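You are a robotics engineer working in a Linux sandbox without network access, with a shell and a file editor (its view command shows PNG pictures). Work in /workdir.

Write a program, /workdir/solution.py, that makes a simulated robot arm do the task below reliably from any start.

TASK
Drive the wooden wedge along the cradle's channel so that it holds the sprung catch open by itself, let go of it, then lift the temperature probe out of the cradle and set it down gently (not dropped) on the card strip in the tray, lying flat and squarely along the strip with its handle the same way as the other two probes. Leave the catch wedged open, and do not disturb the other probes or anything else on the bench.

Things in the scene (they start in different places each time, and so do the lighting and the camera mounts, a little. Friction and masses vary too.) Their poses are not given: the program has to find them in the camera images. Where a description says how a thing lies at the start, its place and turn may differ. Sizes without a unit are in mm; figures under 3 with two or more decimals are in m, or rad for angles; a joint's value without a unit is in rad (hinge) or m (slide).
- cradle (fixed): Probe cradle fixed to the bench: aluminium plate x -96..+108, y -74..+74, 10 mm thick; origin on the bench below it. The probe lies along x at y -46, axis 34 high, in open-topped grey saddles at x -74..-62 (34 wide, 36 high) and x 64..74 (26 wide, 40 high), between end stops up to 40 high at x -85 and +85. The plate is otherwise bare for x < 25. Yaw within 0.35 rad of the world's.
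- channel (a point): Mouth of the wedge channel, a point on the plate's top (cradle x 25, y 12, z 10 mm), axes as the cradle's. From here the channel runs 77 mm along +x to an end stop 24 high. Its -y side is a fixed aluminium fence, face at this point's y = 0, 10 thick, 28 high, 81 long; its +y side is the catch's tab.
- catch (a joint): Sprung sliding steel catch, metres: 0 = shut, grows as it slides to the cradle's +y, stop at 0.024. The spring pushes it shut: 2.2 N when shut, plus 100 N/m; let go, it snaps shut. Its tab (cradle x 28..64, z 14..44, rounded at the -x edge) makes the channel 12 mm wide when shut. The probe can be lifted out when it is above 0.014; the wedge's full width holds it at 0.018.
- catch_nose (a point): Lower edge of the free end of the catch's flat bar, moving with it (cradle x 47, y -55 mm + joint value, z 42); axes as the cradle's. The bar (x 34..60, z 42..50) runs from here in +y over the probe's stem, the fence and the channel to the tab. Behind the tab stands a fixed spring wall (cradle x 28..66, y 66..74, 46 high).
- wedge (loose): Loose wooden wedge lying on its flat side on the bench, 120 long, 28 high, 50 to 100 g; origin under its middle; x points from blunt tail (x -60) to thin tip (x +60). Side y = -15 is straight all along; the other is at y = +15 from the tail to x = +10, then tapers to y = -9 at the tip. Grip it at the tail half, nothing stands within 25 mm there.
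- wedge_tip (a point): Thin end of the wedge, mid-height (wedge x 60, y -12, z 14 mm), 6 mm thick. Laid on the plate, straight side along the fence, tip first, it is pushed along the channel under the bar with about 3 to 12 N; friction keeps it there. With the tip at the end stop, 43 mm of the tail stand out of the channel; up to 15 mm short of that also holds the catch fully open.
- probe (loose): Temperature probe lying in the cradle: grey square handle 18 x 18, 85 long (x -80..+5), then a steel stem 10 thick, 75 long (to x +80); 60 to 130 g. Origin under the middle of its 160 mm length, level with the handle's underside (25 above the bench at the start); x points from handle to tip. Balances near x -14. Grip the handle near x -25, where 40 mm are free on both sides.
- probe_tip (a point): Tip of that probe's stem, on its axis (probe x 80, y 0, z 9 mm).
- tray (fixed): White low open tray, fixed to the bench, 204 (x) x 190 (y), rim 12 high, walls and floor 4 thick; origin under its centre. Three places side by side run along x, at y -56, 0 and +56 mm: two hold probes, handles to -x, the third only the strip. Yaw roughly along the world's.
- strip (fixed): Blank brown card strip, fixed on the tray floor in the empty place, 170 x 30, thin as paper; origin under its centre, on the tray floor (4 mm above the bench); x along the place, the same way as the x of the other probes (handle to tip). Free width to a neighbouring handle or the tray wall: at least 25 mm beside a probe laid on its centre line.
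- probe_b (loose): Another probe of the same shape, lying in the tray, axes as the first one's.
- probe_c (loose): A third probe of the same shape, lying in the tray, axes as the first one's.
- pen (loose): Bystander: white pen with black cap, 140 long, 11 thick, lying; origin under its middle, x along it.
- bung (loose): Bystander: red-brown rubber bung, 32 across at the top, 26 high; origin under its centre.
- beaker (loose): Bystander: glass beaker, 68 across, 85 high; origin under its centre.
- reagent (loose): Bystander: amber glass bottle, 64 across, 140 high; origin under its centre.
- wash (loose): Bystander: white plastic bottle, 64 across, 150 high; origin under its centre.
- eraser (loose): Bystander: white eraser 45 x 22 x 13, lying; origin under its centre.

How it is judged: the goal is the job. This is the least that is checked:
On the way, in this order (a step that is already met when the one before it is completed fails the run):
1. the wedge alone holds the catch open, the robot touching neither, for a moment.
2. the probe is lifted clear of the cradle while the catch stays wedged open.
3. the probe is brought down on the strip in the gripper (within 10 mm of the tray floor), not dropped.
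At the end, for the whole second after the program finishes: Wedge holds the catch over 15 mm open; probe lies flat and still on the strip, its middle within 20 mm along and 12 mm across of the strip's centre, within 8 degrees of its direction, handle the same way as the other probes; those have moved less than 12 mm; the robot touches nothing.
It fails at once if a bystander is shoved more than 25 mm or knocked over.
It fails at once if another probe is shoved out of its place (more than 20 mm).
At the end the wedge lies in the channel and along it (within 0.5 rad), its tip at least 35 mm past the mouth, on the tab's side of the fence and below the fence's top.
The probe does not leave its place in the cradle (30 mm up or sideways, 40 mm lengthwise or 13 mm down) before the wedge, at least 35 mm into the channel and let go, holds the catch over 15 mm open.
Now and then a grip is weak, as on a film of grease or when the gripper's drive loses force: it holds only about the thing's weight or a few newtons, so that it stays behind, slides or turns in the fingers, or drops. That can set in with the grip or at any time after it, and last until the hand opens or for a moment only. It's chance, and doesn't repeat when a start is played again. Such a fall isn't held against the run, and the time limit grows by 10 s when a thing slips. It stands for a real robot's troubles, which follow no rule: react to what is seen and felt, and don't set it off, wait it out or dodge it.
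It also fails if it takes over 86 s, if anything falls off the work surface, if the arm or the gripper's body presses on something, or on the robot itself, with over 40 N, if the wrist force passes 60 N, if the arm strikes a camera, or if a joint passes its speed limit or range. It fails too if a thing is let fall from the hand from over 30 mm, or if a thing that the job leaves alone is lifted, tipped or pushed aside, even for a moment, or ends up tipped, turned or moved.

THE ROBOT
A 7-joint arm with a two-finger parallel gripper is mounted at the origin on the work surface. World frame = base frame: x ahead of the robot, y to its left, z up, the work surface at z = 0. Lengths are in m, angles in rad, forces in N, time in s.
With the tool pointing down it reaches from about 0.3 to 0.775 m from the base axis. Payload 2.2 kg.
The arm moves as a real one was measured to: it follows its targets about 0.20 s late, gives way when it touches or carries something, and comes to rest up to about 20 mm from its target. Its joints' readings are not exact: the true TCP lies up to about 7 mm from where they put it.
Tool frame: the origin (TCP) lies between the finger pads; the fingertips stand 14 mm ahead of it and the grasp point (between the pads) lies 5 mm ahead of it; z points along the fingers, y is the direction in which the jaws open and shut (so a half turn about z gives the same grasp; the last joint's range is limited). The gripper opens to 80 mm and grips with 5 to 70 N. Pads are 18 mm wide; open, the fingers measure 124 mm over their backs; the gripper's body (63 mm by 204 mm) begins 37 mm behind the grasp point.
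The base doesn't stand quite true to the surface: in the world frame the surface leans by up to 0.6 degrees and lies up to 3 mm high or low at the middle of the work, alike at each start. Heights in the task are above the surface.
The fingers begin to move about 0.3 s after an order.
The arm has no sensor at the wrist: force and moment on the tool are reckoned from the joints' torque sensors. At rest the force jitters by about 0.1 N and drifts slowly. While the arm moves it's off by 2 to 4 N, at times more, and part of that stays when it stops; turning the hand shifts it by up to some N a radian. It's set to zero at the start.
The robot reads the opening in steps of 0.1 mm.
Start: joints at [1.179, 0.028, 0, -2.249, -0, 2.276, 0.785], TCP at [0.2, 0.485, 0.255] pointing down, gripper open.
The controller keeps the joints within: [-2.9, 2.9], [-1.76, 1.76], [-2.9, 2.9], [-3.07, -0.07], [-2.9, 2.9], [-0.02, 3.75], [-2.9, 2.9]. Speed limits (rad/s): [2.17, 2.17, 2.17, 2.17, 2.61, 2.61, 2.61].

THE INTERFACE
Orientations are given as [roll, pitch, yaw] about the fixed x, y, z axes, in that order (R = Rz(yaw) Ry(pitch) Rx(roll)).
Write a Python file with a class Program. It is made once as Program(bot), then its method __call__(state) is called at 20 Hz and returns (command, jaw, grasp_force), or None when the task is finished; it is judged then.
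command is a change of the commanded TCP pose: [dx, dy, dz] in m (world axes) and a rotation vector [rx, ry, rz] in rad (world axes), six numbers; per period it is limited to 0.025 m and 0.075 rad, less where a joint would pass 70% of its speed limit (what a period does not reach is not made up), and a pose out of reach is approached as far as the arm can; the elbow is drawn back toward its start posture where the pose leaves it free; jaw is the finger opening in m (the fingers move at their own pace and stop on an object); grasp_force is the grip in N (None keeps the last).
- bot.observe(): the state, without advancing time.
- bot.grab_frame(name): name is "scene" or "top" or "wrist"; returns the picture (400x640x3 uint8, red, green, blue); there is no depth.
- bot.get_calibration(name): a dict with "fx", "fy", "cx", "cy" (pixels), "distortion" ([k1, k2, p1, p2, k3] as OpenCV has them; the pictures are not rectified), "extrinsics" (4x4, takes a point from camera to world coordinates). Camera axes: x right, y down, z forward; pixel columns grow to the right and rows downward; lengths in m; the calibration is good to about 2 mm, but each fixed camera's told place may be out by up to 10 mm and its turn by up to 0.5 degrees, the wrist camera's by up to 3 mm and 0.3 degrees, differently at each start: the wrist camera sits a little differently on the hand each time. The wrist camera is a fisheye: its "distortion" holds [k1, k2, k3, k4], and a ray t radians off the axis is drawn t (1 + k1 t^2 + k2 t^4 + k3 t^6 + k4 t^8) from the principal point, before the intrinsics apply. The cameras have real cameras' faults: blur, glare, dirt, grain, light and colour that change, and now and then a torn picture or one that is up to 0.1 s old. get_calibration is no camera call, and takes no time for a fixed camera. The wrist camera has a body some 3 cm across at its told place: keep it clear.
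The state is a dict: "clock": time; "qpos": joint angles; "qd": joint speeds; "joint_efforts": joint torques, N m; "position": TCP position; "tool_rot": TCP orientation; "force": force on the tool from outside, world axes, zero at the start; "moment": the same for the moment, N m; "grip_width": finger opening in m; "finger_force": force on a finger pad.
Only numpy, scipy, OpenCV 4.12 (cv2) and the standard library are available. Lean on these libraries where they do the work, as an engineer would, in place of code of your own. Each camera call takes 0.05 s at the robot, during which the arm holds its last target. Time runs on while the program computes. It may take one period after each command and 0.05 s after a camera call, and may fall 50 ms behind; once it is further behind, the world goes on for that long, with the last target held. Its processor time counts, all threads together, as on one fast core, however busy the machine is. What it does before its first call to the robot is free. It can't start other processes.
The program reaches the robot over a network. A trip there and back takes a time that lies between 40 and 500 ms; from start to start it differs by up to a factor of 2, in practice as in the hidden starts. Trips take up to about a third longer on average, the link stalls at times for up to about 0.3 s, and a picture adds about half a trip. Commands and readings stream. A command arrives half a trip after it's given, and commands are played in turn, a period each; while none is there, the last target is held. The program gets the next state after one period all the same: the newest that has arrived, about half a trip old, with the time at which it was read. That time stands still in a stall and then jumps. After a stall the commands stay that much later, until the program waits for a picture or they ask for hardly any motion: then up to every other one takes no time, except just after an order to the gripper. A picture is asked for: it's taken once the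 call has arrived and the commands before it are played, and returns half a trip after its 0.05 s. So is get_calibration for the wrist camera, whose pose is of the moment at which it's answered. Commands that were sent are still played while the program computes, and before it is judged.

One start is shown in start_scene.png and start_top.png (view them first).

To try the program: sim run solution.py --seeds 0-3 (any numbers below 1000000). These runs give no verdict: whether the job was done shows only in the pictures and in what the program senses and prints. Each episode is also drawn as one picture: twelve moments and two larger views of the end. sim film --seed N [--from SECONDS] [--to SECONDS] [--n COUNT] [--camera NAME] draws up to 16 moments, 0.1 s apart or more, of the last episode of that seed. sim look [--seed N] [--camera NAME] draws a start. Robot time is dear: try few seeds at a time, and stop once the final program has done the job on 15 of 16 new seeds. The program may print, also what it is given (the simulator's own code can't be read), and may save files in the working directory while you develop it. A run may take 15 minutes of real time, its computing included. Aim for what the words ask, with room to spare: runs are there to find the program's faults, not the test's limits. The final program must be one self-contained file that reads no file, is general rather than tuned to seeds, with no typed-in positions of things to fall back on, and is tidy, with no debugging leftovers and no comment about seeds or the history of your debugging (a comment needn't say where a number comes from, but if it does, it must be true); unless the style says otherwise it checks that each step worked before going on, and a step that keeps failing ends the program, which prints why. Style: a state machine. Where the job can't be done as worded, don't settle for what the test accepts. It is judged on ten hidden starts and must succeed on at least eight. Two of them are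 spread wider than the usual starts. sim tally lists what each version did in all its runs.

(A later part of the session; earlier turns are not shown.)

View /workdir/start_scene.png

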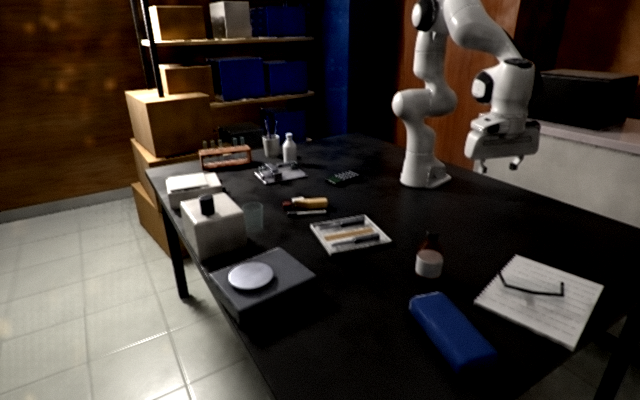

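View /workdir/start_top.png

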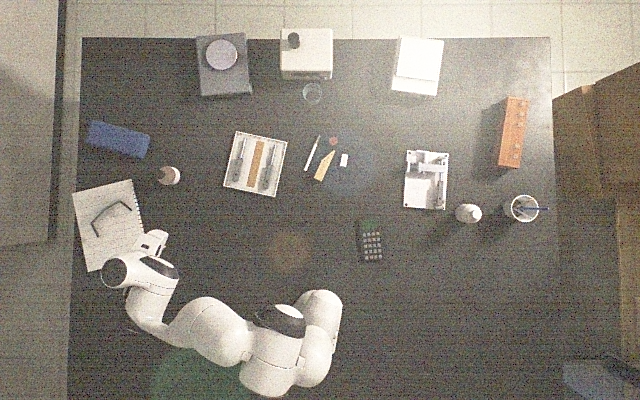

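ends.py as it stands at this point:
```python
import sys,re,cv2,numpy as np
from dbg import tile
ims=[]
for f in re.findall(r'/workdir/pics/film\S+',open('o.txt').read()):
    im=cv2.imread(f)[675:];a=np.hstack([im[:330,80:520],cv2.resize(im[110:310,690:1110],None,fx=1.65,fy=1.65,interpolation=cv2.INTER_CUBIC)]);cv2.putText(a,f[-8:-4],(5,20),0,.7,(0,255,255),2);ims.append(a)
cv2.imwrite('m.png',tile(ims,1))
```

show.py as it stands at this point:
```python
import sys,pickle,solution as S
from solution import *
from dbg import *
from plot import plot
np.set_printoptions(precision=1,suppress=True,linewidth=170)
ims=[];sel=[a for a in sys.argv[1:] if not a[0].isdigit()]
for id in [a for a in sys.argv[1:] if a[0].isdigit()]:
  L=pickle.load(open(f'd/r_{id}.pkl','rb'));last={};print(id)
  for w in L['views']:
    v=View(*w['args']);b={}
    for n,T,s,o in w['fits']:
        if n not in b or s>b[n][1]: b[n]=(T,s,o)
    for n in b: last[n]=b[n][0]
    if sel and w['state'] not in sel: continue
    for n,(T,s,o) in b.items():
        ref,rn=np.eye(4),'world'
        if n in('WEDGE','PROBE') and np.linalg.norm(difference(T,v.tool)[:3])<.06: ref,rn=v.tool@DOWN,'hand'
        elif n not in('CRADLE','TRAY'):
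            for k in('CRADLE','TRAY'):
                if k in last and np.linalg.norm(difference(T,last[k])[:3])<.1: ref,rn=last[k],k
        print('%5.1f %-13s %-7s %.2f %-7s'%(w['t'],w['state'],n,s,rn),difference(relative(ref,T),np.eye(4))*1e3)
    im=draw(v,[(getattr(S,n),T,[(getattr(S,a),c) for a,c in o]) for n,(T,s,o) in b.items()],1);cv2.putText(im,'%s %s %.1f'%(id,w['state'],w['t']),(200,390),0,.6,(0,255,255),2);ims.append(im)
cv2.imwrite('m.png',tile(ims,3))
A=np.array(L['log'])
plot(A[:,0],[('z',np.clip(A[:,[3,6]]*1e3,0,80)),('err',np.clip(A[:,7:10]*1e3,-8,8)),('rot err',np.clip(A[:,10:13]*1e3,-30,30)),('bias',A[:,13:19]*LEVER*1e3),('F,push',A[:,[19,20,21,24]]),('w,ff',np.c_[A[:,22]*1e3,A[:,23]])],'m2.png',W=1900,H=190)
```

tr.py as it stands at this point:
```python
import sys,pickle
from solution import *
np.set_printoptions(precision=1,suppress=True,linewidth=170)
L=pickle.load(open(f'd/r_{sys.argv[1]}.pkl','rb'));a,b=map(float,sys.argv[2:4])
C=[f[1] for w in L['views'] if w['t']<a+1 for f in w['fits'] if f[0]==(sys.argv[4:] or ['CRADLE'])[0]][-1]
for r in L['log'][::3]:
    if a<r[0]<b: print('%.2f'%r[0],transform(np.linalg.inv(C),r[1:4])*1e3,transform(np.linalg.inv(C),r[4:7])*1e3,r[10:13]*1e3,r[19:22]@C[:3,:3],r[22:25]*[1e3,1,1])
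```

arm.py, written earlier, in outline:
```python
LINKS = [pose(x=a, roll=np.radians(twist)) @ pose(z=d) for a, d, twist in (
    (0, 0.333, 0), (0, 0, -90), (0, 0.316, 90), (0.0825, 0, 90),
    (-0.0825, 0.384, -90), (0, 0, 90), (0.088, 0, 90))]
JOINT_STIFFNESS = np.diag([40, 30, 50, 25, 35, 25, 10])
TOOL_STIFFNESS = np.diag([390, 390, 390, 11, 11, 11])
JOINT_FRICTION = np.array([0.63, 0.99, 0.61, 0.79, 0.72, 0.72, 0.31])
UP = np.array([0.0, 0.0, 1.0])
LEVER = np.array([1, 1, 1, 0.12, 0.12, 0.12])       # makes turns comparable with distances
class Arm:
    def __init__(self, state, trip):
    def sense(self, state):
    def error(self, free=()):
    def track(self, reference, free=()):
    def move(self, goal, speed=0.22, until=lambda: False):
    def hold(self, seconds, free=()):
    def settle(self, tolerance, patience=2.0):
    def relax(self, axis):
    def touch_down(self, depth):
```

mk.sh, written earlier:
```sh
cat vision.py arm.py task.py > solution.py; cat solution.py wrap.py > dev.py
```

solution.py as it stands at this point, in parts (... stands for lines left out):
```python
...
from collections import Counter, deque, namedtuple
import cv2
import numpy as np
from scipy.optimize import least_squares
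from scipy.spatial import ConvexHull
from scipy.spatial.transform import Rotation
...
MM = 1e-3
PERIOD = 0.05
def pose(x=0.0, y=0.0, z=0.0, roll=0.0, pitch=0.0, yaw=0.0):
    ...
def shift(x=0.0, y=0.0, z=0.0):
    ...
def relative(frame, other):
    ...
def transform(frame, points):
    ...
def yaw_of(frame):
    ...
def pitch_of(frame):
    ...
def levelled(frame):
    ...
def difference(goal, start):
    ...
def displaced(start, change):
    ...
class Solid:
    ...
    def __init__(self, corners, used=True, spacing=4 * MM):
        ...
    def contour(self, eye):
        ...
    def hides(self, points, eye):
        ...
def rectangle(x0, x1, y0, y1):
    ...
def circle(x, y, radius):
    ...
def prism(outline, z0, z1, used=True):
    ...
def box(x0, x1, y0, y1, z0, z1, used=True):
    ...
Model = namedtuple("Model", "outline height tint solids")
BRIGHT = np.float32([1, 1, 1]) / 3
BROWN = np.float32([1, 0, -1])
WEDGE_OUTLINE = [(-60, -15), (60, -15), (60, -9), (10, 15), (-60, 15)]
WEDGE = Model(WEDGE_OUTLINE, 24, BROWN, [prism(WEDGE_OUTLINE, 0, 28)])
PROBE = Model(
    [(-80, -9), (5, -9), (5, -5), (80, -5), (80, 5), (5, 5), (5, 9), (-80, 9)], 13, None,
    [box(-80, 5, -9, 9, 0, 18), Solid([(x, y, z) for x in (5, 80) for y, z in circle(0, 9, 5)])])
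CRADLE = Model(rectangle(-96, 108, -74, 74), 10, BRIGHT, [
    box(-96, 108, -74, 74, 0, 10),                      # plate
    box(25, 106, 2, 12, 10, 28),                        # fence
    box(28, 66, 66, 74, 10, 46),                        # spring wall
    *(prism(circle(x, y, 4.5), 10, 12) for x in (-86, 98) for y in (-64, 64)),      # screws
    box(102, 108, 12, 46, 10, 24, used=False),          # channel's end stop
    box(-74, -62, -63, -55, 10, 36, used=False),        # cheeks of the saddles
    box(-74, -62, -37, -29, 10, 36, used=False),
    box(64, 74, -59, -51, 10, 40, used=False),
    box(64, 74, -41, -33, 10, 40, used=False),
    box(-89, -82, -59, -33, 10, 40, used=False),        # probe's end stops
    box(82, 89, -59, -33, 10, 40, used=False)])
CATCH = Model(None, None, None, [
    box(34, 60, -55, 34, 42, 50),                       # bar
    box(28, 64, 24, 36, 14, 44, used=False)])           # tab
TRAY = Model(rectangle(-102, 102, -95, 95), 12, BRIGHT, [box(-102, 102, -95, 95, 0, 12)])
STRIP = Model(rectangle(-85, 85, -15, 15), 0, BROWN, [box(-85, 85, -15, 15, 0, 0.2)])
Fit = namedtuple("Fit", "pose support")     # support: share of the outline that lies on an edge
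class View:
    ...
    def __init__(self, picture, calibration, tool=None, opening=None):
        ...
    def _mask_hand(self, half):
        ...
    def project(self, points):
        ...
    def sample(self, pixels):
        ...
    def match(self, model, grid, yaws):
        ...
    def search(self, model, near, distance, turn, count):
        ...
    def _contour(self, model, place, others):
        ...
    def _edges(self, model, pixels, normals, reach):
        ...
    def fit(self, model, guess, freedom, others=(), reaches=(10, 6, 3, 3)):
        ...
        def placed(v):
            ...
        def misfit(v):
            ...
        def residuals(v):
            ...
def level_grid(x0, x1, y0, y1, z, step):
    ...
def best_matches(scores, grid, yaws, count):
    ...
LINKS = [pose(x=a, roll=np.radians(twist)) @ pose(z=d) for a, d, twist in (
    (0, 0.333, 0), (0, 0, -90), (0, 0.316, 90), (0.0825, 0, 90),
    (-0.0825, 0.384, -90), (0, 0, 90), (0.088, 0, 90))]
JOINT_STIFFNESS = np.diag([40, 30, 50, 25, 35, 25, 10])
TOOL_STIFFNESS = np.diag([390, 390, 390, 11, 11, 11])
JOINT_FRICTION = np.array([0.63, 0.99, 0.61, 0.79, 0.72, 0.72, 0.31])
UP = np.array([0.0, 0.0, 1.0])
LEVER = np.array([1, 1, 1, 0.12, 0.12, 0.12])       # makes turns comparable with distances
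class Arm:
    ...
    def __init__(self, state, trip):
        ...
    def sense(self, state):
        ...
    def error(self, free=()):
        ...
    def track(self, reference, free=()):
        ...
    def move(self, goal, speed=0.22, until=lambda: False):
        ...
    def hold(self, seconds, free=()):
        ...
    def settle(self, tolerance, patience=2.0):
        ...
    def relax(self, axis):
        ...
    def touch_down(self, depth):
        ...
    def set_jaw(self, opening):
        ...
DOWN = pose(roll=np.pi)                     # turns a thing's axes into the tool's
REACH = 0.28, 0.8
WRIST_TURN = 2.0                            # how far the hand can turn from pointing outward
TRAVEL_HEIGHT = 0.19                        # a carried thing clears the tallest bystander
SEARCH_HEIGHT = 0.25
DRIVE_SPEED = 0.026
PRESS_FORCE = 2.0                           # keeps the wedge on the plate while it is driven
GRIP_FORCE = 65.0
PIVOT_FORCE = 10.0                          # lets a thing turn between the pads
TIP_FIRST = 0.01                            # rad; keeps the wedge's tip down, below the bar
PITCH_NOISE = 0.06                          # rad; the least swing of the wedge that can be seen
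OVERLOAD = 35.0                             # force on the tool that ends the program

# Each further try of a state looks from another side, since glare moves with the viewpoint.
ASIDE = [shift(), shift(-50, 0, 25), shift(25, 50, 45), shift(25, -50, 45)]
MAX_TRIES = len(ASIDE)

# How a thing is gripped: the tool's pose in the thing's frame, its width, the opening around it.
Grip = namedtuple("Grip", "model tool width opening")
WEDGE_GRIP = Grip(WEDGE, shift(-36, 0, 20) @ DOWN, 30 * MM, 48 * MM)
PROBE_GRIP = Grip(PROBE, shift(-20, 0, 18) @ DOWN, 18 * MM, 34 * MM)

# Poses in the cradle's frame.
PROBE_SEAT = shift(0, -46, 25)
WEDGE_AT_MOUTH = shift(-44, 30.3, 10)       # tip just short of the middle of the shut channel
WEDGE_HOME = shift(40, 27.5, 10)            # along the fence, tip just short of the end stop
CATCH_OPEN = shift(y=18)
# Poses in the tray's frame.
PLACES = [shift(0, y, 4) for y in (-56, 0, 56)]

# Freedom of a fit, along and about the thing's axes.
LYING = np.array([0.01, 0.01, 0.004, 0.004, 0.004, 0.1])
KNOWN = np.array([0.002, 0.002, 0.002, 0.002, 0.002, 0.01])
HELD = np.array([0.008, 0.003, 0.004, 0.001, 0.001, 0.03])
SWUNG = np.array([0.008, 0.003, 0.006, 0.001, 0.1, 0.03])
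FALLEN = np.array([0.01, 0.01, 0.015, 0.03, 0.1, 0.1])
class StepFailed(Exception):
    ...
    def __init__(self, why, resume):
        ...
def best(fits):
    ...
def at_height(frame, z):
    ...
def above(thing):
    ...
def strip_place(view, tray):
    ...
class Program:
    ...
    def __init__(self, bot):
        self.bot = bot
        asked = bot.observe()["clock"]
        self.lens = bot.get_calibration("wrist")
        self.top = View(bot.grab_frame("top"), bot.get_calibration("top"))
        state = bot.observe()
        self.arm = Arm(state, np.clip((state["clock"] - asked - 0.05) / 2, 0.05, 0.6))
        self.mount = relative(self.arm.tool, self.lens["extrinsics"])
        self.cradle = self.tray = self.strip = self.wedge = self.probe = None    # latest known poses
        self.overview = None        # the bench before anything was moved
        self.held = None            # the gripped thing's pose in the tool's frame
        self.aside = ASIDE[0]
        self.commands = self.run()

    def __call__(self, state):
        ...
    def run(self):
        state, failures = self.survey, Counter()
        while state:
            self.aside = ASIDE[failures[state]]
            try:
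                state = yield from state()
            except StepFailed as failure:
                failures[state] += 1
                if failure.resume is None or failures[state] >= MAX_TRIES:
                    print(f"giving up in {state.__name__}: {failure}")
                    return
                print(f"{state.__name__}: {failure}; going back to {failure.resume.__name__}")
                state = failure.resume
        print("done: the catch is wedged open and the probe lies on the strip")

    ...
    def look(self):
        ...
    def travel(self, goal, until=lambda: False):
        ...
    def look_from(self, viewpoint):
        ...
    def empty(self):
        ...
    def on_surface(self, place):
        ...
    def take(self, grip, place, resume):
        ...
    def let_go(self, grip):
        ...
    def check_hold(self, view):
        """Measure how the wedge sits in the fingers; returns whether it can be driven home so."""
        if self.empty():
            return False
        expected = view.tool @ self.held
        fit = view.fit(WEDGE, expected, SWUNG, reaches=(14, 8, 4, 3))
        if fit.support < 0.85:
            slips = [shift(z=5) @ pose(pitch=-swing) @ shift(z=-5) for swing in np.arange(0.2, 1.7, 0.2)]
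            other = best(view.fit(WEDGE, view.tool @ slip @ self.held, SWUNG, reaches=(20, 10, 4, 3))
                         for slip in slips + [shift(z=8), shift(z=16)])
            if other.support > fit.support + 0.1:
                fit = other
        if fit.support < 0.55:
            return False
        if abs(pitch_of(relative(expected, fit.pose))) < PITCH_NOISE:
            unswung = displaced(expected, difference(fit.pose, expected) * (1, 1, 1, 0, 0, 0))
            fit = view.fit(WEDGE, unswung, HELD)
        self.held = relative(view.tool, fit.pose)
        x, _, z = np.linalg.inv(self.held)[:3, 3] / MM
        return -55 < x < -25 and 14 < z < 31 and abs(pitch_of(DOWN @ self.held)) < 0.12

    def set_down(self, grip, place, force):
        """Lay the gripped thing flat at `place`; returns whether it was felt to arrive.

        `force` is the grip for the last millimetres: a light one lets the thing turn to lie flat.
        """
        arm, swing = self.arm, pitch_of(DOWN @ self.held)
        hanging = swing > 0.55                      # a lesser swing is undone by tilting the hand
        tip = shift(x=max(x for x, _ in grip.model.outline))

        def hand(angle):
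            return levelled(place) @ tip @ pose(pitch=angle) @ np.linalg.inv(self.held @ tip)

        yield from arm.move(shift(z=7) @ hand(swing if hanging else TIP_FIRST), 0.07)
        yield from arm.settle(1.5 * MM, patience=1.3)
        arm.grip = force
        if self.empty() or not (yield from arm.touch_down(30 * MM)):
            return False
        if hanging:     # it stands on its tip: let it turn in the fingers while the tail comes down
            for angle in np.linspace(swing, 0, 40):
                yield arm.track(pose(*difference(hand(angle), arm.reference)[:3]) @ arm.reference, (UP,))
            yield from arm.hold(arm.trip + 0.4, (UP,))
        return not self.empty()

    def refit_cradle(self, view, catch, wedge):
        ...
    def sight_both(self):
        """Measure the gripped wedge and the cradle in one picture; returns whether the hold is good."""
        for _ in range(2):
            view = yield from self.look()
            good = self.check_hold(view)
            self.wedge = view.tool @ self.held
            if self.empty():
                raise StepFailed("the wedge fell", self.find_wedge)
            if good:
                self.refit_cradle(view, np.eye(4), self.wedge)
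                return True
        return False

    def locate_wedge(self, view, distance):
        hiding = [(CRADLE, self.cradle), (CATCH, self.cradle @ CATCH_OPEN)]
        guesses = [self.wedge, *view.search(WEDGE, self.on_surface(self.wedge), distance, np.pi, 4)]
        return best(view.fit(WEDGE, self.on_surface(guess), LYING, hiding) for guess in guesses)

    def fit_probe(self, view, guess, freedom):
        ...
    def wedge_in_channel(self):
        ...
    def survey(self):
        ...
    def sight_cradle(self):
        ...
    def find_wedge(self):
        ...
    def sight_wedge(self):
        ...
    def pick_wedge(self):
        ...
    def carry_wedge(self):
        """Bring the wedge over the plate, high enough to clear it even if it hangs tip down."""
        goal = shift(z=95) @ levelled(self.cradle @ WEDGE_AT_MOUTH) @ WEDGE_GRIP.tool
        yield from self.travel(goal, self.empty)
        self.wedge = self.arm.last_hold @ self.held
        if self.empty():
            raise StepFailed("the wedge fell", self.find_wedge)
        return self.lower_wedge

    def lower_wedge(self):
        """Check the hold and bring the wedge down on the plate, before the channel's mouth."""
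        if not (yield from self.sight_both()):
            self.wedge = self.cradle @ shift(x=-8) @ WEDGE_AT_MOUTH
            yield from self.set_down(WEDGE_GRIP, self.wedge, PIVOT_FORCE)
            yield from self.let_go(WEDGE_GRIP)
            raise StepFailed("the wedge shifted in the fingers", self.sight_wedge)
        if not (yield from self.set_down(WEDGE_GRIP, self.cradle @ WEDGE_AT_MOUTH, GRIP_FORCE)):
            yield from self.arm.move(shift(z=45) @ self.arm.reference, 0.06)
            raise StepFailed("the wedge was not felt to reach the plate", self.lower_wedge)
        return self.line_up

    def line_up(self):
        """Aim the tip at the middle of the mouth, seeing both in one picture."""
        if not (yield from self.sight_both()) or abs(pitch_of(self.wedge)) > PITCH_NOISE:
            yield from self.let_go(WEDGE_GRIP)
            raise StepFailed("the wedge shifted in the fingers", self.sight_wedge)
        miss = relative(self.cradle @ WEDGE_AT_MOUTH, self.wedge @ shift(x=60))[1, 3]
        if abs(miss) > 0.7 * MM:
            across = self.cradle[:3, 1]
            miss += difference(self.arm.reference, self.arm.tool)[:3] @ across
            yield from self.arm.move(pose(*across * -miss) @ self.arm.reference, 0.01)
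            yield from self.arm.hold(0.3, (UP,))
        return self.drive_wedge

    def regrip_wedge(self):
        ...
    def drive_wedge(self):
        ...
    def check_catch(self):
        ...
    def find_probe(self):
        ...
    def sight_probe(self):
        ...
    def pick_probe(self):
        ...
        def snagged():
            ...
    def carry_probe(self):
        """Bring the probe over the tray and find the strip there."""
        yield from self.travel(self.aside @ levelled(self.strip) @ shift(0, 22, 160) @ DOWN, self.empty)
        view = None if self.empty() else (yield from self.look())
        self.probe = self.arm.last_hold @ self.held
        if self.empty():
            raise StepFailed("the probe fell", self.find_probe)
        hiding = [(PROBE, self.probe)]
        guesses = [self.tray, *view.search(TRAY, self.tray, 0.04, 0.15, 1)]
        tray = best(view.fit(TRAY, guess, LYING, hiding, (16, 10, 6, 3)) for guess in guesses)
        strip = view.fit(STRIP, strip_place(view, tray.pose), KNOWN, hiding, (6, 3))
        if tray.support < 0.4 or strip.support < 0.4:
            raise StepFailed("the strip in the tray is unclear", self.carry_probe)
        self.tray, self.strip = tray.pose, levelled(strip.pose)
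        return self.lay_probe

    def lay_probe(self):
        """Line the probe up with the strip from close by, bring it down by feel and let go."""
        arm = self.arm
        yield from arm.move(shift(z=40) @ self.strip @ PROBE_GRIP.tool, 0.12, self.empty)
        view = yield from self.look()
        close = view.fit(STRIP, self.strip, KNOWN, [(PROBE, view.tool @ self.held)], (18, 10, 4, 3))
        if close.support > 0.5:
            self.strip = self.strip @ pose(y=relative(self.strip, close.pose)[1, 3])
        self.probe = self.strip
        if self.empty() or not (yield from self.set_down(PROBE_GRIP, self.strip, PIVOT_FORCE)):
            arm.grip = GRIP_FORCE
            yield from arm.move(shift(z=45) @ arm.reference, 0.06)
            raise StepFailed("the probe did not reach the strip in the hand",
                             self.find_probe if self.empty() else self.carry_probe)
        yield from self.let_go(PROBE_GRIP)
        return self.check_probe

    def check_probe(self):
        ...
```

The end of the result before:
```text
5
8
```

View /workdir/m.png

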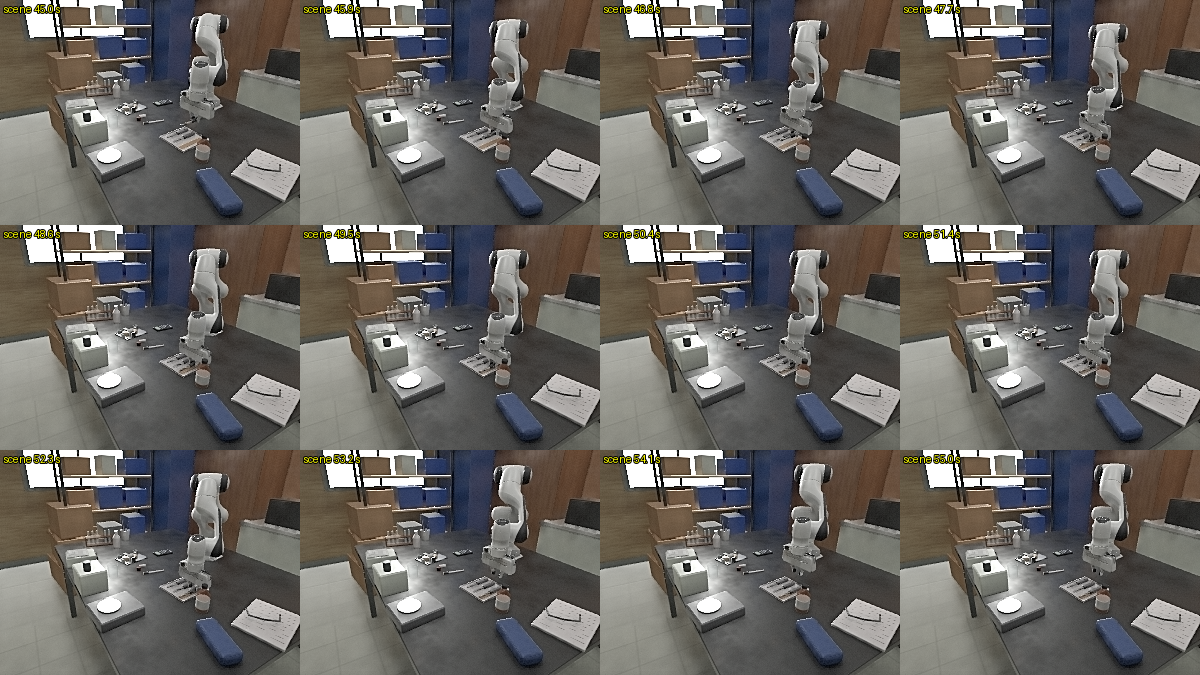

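```bash
cd /workdir; python3 - <<'E' && sh mk.sh && sim run solution.py --seeds 200-205 | tee o.txt | grep -v -e drawn -e printed; python3 ends.py
s=open('task.py').read()
a="        yield from self.travel(self.aside @ levelled(self.strip) @ shift(0, 22, 160) @ DOWN, self.empty)\n"
assert a in s
s=s.replace(a,"""        # Stay to the inner side of the strip, by so much that the probe hides none of the places.
        beside = -42 if relative(self.tray, self.strip)[1, 3] > 28 * MM else 22
"""+a.replace("22","beside"))
open('task.py','w').write(s)
E
```

View /workdir/m.png

```text
seed 200: ran (52.16 s, 0.94 s of it while the program computed)
  peaks (forces smoothed over 0.04 s; joint_speed as a share of its limit): {'wrist_N': 4.77, 'joint_speed': 0.48}
    the wedge is home, within 0.6 mm
    the probe is off by 1 mm along, 1 mm across and 2.0 degrees
    done: the catch is wedged open and the probe lies on the strip
seed 201: ran (52.93 s, 0.82 s of it while the program computed)
  peaks (forces smoothed over 0.04 s; joint_speed as a share of its limit): {'wrist_N': 21.89, 'joint_speed': 0.39}
    drive_wedge: the tip caught at the channel's mouth; going back to lower_wedge
    drive_wedge: the tip caught at the channel's mouth; going back to lower_wedge
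    drive_wedge: the tip caught at the channel's mouth; going back to lower_wedge
    giving up in drive_wedge: the tip caught at the channel's mouth
seed 202: ran (52.45 s, 0.82 s of it while the program computed)
  peaks (forces smoothed over 0.04 s; joint_speed as a share of its limit): {'wrist_N': 4.86, 'joint_speed': 0.35}
    the wedge is home, within 0.3 mm
    the probe is off by 0 mm along, 2 mm across and 0.4 degrees
    done: the catch is wedged open and the probe lies on the strip
seed 203: ran (57.63 s, 0.66 s of it while the program computed)
  peaks (forces smoothed over 0.04 s; joint_speed as a share of its limit): {'wrist_N': 5.56, 'joint_speed': 0.36}
    the wedge is home, within 0.6 mm
    the probe is off by 0 mm along, 1 mm across and 0.1 degrees
    done: the catch is wedged open and the probe lies on the strip
seed 204: ran (55.73 s, 0.79 s of it while the program computed)
  peaks (forces smoothed over 0.04 s; joint_speed as a share of its limit): {'wrist_N': 4.92, 'joint_speed': 0.42}
    the wedge is home, within 0.1 mm
    the probe is off by 0 mm along, 0 mm across and 0.4 degrees
    done: the catch is wedged open and the probe lies on the strip
seed 205: ran (57.75 s, 0.78 s of it while the program computed)
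  peaks (forces smoothed over 0.04 s; joint_speed as a share of its limit): {'wrist_N': 5.0, 'joint_speed': 0.39}
    the wedge is home, within 0.2 mm
    the probe is off by 2 mm along, 0 mm across and 0.3 degrees
    done: the catch is wedged open and the probe lies on the strip
6 run
```

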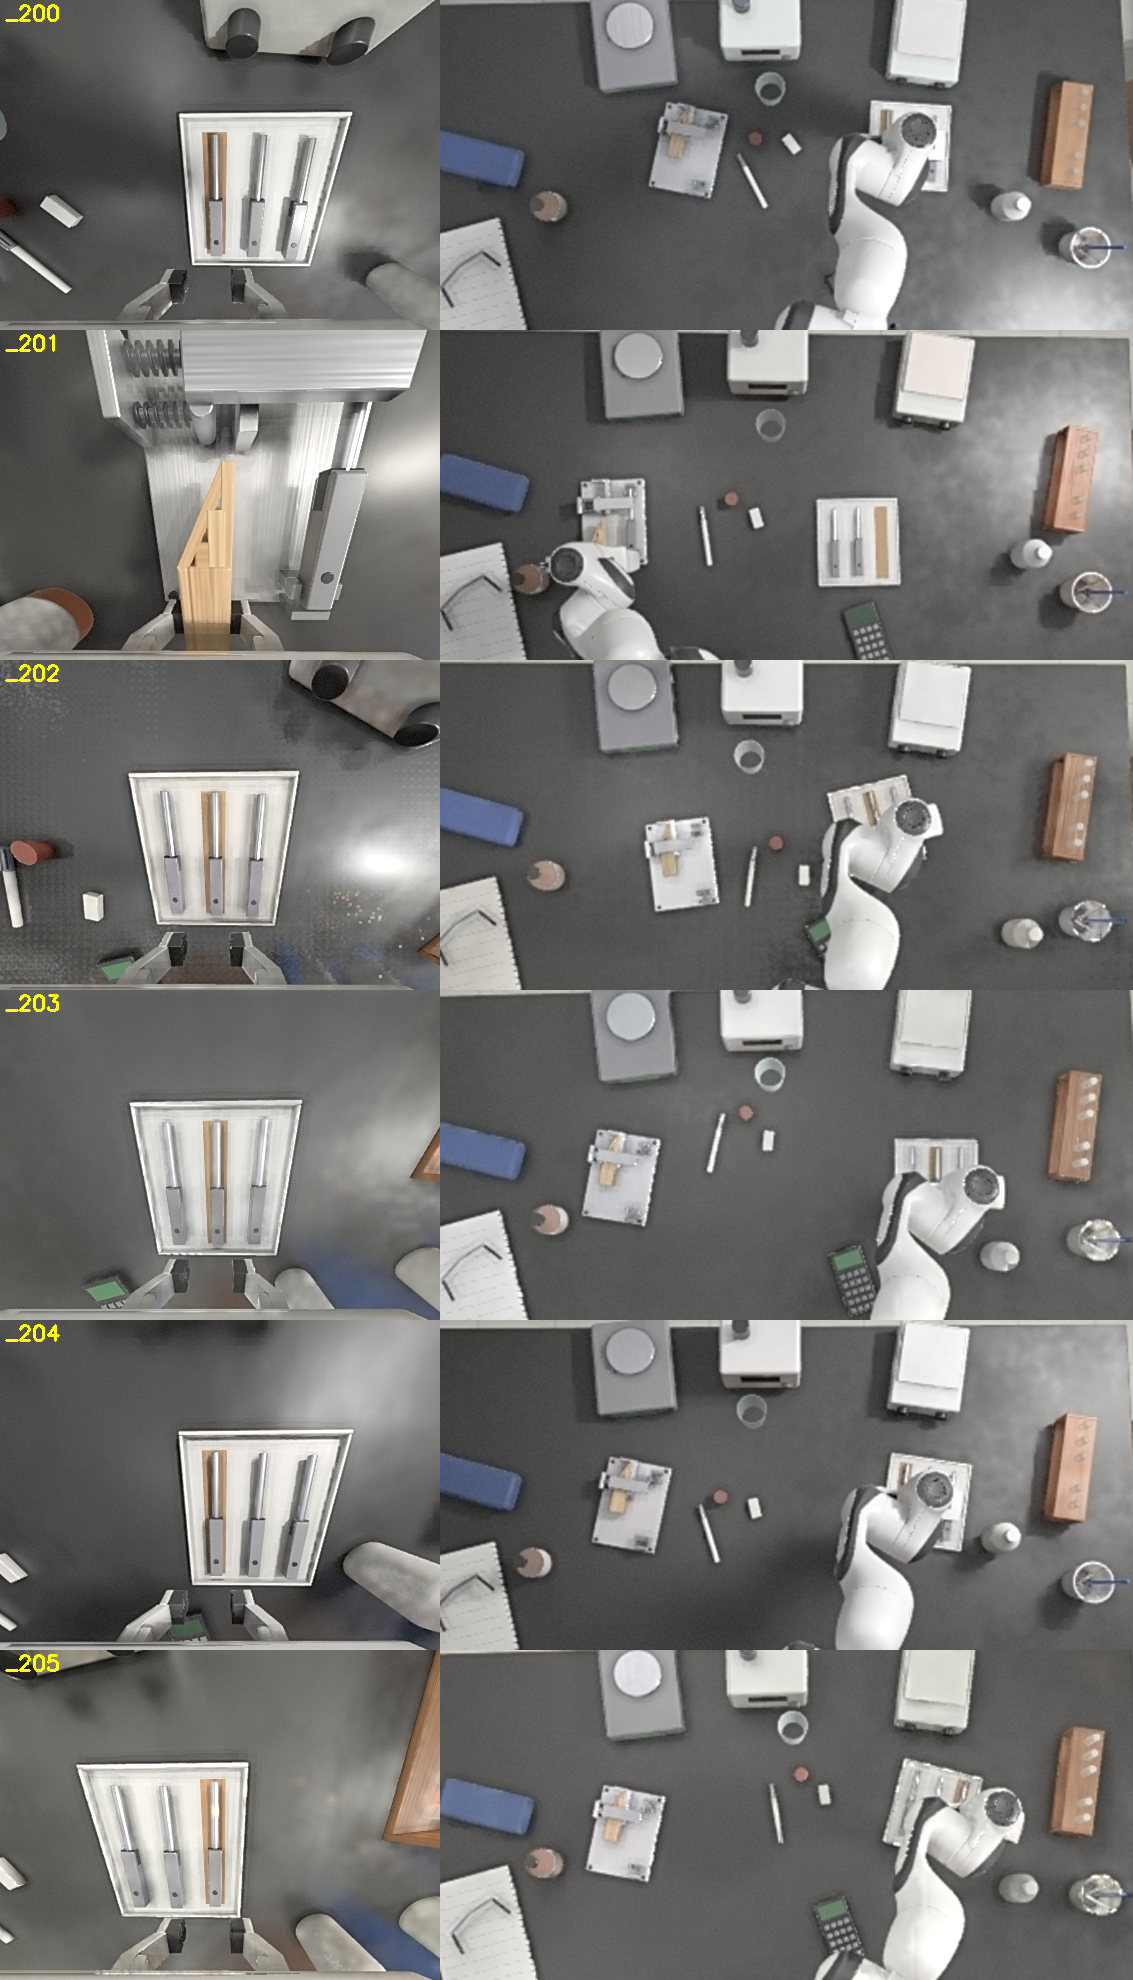

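```bash
cd /workdir; sim run dev.py --seeds 201 | tee o.txt; id=$(grep -oP 'id \K\d+' o.txt); python3 show.py $id pick_wedge lower_wedge line_up; for t in $(grep -oP 'drive_wedge@\K[\d.]+' o.txt | head -2); do python3 tr.py $id $(python3 -c "print($t-.3,$t+3.2)"); echo; done
```

View /workdir/m.png

```text
seed 201: ran (55.48 s, 0.63 s of it while the program computed)
  peaks (forces smoothed over 0.04 s; joint_speed as a share of its limit): {'wrist_N': 5.81, 'joint_speed': 0.39}
  printed:
    id 74861 trip 0.15
    the wedge is home, within 1.0 mm
    the probe is off by 0 mm along, 0 mm across and 0.0 degrees
    done: the catch is wedged open and the probe lies on the strip
    survey@0.3 sight_cradle@3.3 sight_wedge@6.6 pick_wedge@9.9 carry_wedge@16.1 lower_wedge@19.1 line_up@24.8 drive_wedge@25.8 check_catch@31.6 pick_probe@33.4 carry_probe@40.0 lay_probe@45.1 check_probe@51.8
seed 201 drawn, picture: /workdir/pics/film_42_201.png
1 run
74861
 16.1 pick_wedge    WEDGE   0.97 hand    [ 34.    1.  -19.7  -0.1  25.7  12.5]
 20.6 lower_wedge   WEDGE   0.93 hand    [ 32.8   0.4 -19.9  -0.5  55.4  17.8]
 20.6 lower_wedge   CRADLE  0.86 world   [513.1 387.9   2.2  -1.4  -4.2  41.6]
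 25.5 line_up       WEDGE   0.99 hand    [ 34.1   0.4 -20.8  -0.1  -0.5  14.1]
 25.5 line_up       CRADLE  0.70 world   [512.4 387.5   2.4  -1.5  -4.3  44.8]
25.62 [-75.6  31.2  32.1] [-76.6  30.5  31.2] [ 0.   1.5 -1.1] [1.6 0.8 0.6] [29.6 64.8  0. ]
25.78 [-75.6  31.2  32.1] [-76.6  30.5  31.2] [-0.7  0.8 -0.7] [1.2 0.9 1.2] [29.6 64.8  0. ]
25.93 [-75.6  31.2  32.1] [-76.   30.5  31.2] [-0.8  0.7 -0.8] [1.  0.8 1.3] [29.6 64.8  2. ]
26.07 [-75.6  31.2  32.1] [-74.3  30.4  31.2] [-0.9  0.7 -0.5] [0.7 1.  1.2] [29.6 64.8  2. ]
26.22 [-75.7  30.6  31.9] [-72.2  30.3  31.2] [ 0.5 -2.   0.2] [0.1 0.6 3.6] [29.6 64.8  2. ]
26.38 [-74.9  29.8  32.2] [-69.7  30.3  31.2] [ 1.4 -4.1  1. ] [0.5 1.1 2.5] [29.6 64.8  2. ]
26.53 [-73.9  29.   32.3] [-67.   30.2  31.2] [ 3.  -5.1  1.4] [0.8 0.5 2.1] [29.6 64.8  2. ]
26.68 [-72.2  28.6  32.3] [-64.   30.1  31.2] [ 3.8 -4.7  1.5] [ 0.3 -0.1  2.6] [29.6 64.8  2. ]
26.82 [-70.2  28.6  32.3] [-60.7  29.9  31.2] [ 4.2 -3.8  1.3] [ 1.4 -0.1  2.4] [29.6 64.8  2. ]
26.98 [-67.5  28.8  32.2] [-57.3  29.8  31.2] [ 4.4 -2.5  1. ] [2.1 1.3 3.4] [29.6 64.8  2. ]
27.13 [-64.6  29.2  32. ] [-53.7  29.7  31.2] [ 4.6 -1.2  0.5] [3.1 1.5 2.6] [29.6 64.8  2. ]
27.28 [-61.5  29.6  32. ] [-49.9  29.6  31.2] [ 4.2 -0.3  0.1] [ 1.3 -0.4  3.3] [29.6 64.8  2. ]
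27.43 [-58.4  29.8  32. ] [-45.9  29.4  31.2] [ 3.1 -0.4 -0. ] [0.6 0.1 0.6] [29.6 64.8  2. ]
27.57 [-55.   29.8  32. ] [-41.8  29.3  31.2] [ 1.9 -0.6 -0.2] [ 0.3 -0.4  1.9] [29.6 64.8  2. ]
27.73 [-51.3  29.1  31.9] [-37.6  29.1  31.2] [ 2.7 -1.9  1.6] [-1.3 -1.1  3.5] [29.6 64.7  2. ]
27.88 [-49.1  28.7  32.1] [-33.2  29.   31.2] [ 4.3 -3.9  0.9] [-1.  -0.5  3.5] [29.6 64.7  2. ]
28.03 [-46.4  28.7  32.2] [-28.7  28.8  31.2] [ 5.2 -5.2  0.7] [-1.1  2.2  4.9] [29.6 64.8  2. ]
28.18 [-42.7  28.6  32.2] [-24.   28.7  31.2] [ 5.  -5.5 -0.1] [-1.3  0.1  5.4] [29.6 64.8  2.1]
28.33 [-38.5  28.6  32.2] [-19.3  28.5  31.2] [ 4.5 -5.5 -1. ] [-1.4 -0.   3.8] [29.6 64.8  2.2]
28.48 [-34.   28.5  32.2] [-14.4  28.3  31.2] [ 3.7 -5.1 -1.8] [-3.9  0.2  4.2] [29.6 64.8  2.3]
28.63 [-29.4  28.4  32.1] [-9.4 28.2 31.2] [ 2.8 -4.6 -2.7] [-2.5  2.1  3.5] [29.6 64.8  2.5]
28.77 [-24.8  28.3  32.1] [-4.3 28.  31.2] [ 2.1 -4.  -3.5] [-1.6  1.   4. ] [29.6 64.8  2.6]
28.93 [-19.6  28.3  32.1] [ 0.9 27.8 31.2] [ 1.1 -3.5 -4. ] [-4.1  1.7  3.5] [29.6 64.8  2.8]
```

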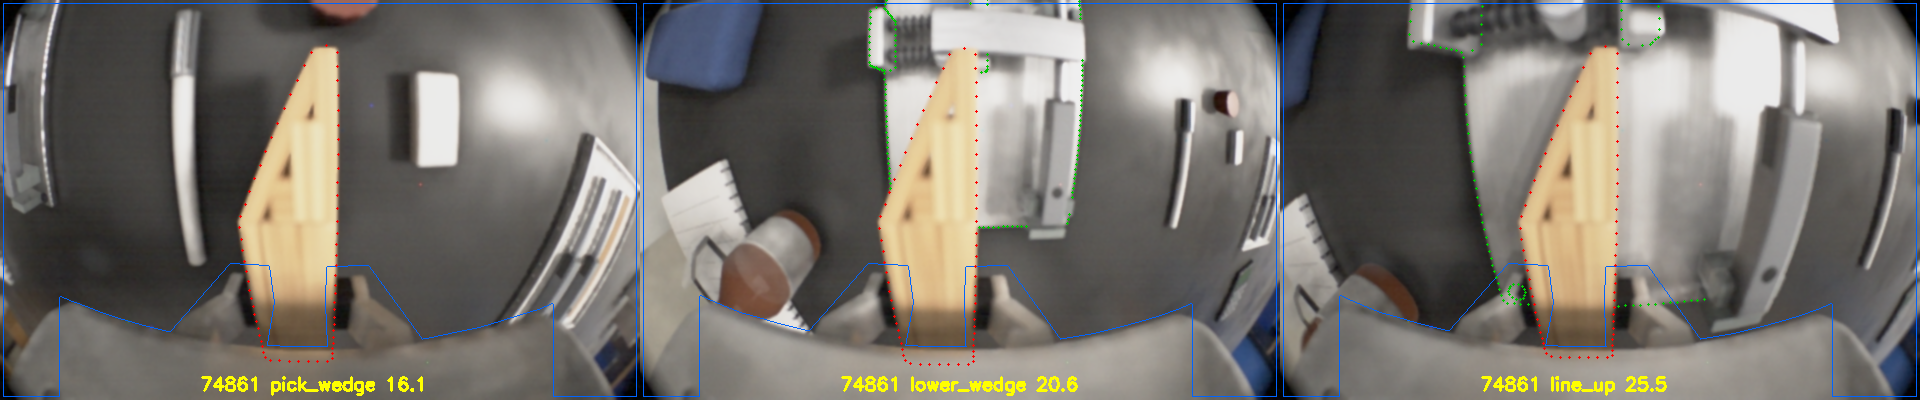

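```bash
cd /workdir; python3 - <<'E' && sh mk.sh && sim run solution.py --seeds 201 | grep -v -e drawn -e printed && sim run solution.py --seeds 300-304 | tee o.txt | grep -v -e drawn -e printed; python3 ends.py
def rep(a,b):
    global s
    assert a in s,a
    s=s.replace(a,b)
def cut(a,b,new):
    global s
    i=s.index(a);j=s.index(b,i) if b else len(s);s=s[:i]+new+s[j:]
s=open('task.py').read()
cut("PITCH_NOISE = ","OVERLOAD =","MAX_SWING = 0.12                            # rad; a wedge that has swung further is gripped anew\nAIM_OFFSETS = 0.0, 1.5, -1.5, 3.0           # mm across the channel's mouth, try by try\n")
cut("        if abs(pitch_of(relative(expected","    def set_down","""        if abs(pitch_of(relative(view.tool @ DOWN, fit.pose))) > MAX_SWING:
            self.held = relative(view.tool, fit.pose)
            return False
        # A small swing is hard to tell from noise, and it goes when the wedge is set down.
        level = view.tool @ DOWN @ levelled(relative(view.tool @ DOWN, fit.pose))
        self.held = relative(view.tool, view.fit(WEDGE, level, HELD).pose)
        x, _, z = np.linalg.inv(self.held)[:3, 3] / MM
        return -55 < x < -25 and 14 < z < 31

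""")
cut("    def set_down","        arm, swing",'''    def set_down(self, grip, place):
        """Lay the gripped thing flat at `place`; returns whether it was felt to arrive.

        The grip is eased for the last millimetres, so that the thing can turn to lie flat.
        """
''')
cut("        arm.grip = force","            for angle in","""        arm.grip = PIVOT_FORCE
        arrived = not self.empty() and (yield from arm.touch_down(30 * MM))
        if arrived and hanging:     # it stands on its tip: bring the tail down in an arc
""")
rep("        return not self.empty()\n","        arm.grip = GRIP_FORCE\n        return arrived and not self.empty()\n")
rep("self.wedge, PIVOT_FORCE)","self.wedge)");rep("WEDGE_AT_MOUTH, GRIP_FORCE)","WEDGE_AT_MOUTH)");rep("self.strip, PIVOT_FORCE)):\n            arm.grip = GRIP_FORCE\n","self.strip)):\n")
rep(" or abs(pitch_of(self.wedge)) > PITCH_NOISE","")
rep("shift(-44, 30.3, 10)","shift(-47, 30.7, 10)");rep("shift(x=-8) @ WEDGE_AT","shift(x=-5) @ WEDGE_AT")
rep("        miss = relative(self.cradle @ WEDGE_AT_MOUTH, self.wedge","        aim = self.cradle @ WEDGE_AT_MOUTH @ shift(y=AIM_OFFSETS[self.failures[self.drive_wedge]])\n        miss = relative(aim, self.wedge")
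rep("state, failures = self.survey, Counter()","state = self.survey")
rep("failures[state]","self.failures[state]")
rep("        self.aside = ASIDE[0]\n","        self.failures = Counter()   # per state\n        self.aside = ASIDE[0]\n")
open('task.py','w').write(s)
E
```

View /workdir/m.png

```text
seed 201: ran (54.83 s, 0.95 s of it while the program computed)
  peaks (forces smoothed over 0.04 s; joint_speed as a share of its limit): {'wrist_N': 4.47, 'joint_speed': 0.39}
    the wedge is home, within 1.2 mm
    the probe is off by 1 mm along, 3 mm across and 3.1 degrees
    done: the catch is wedged open and the probe lies on the strip
1 run
seed 300: ran (56.17 s, 0.97 s of it while the program computed)
  peaks (forces smoothed over 0.04 s; joint_speed as a share of its limit): {'wrist_N': 6.55, 'joint_speed': 0.49}
    the wedge is home, within 0.4 mm
    the probe is off by 5 mm along, 2 mm across and 1.5 degrees
    done: the catch is wedged open and the probe lies on the strip
seed 301: ran (58.31 s, 0.91 s of it while the program computed)
  peaks (forces smoothed over 0.04 s; joint_speed as a share of its limit): {'wrist_N': 6.02, 'joint_speed': 0.56}
    the wedge is home, within 0.0 mm
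    the probe is off by 3 mm along, 1 mm across and 0.5 degrees
    done: the catch is wedged open and the probe lies on the strip
seed 302: ran (58.89 s, 0.93 s of it while the program computed)
  peaks (forces smoothed over 0.04 s; joint_speed as a share of its limit): {'wrist_N': 11.11, 'joint_speed': 0.36}
    the wedge is home, within 1.7 mm
    the probe is off by 1 mm along, 0 mm across and 0.5 degrees
    done: the catch is wedged open and the probe lies on the strip
seed 303: ran (65.54 s, 1.05 s of it while the program computed)
  peaks (forces smoothed over 0.04 s; joint_speed as a share of its limit): {'wrist_N': 6.28, 'joint_speed': 0.52}
    pick_wedge: the wedge slipped; going back to sight_wedge
    the wedge is home, within 1.4 mm
    the probe is off by 5 mm along, 1 mm across and 0.3 degrees
    done: the catch is wedged open and the probe lies on the strip
seed 304: ran (54.95 s, 0.79 s of it while the program computed)
  peaks (forces smoothed over 0.04 s; joint_speed as a share of its limit): {'wrist_N': 6.52, 'joint_speed': 0.44}
    the wedge is home, within 0.5 mm
    the probe is off by 1 mm along, 1 mm across and 0.1 degrees
    done: the catch is wedged open and the probe lies on the strip
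5 run
```

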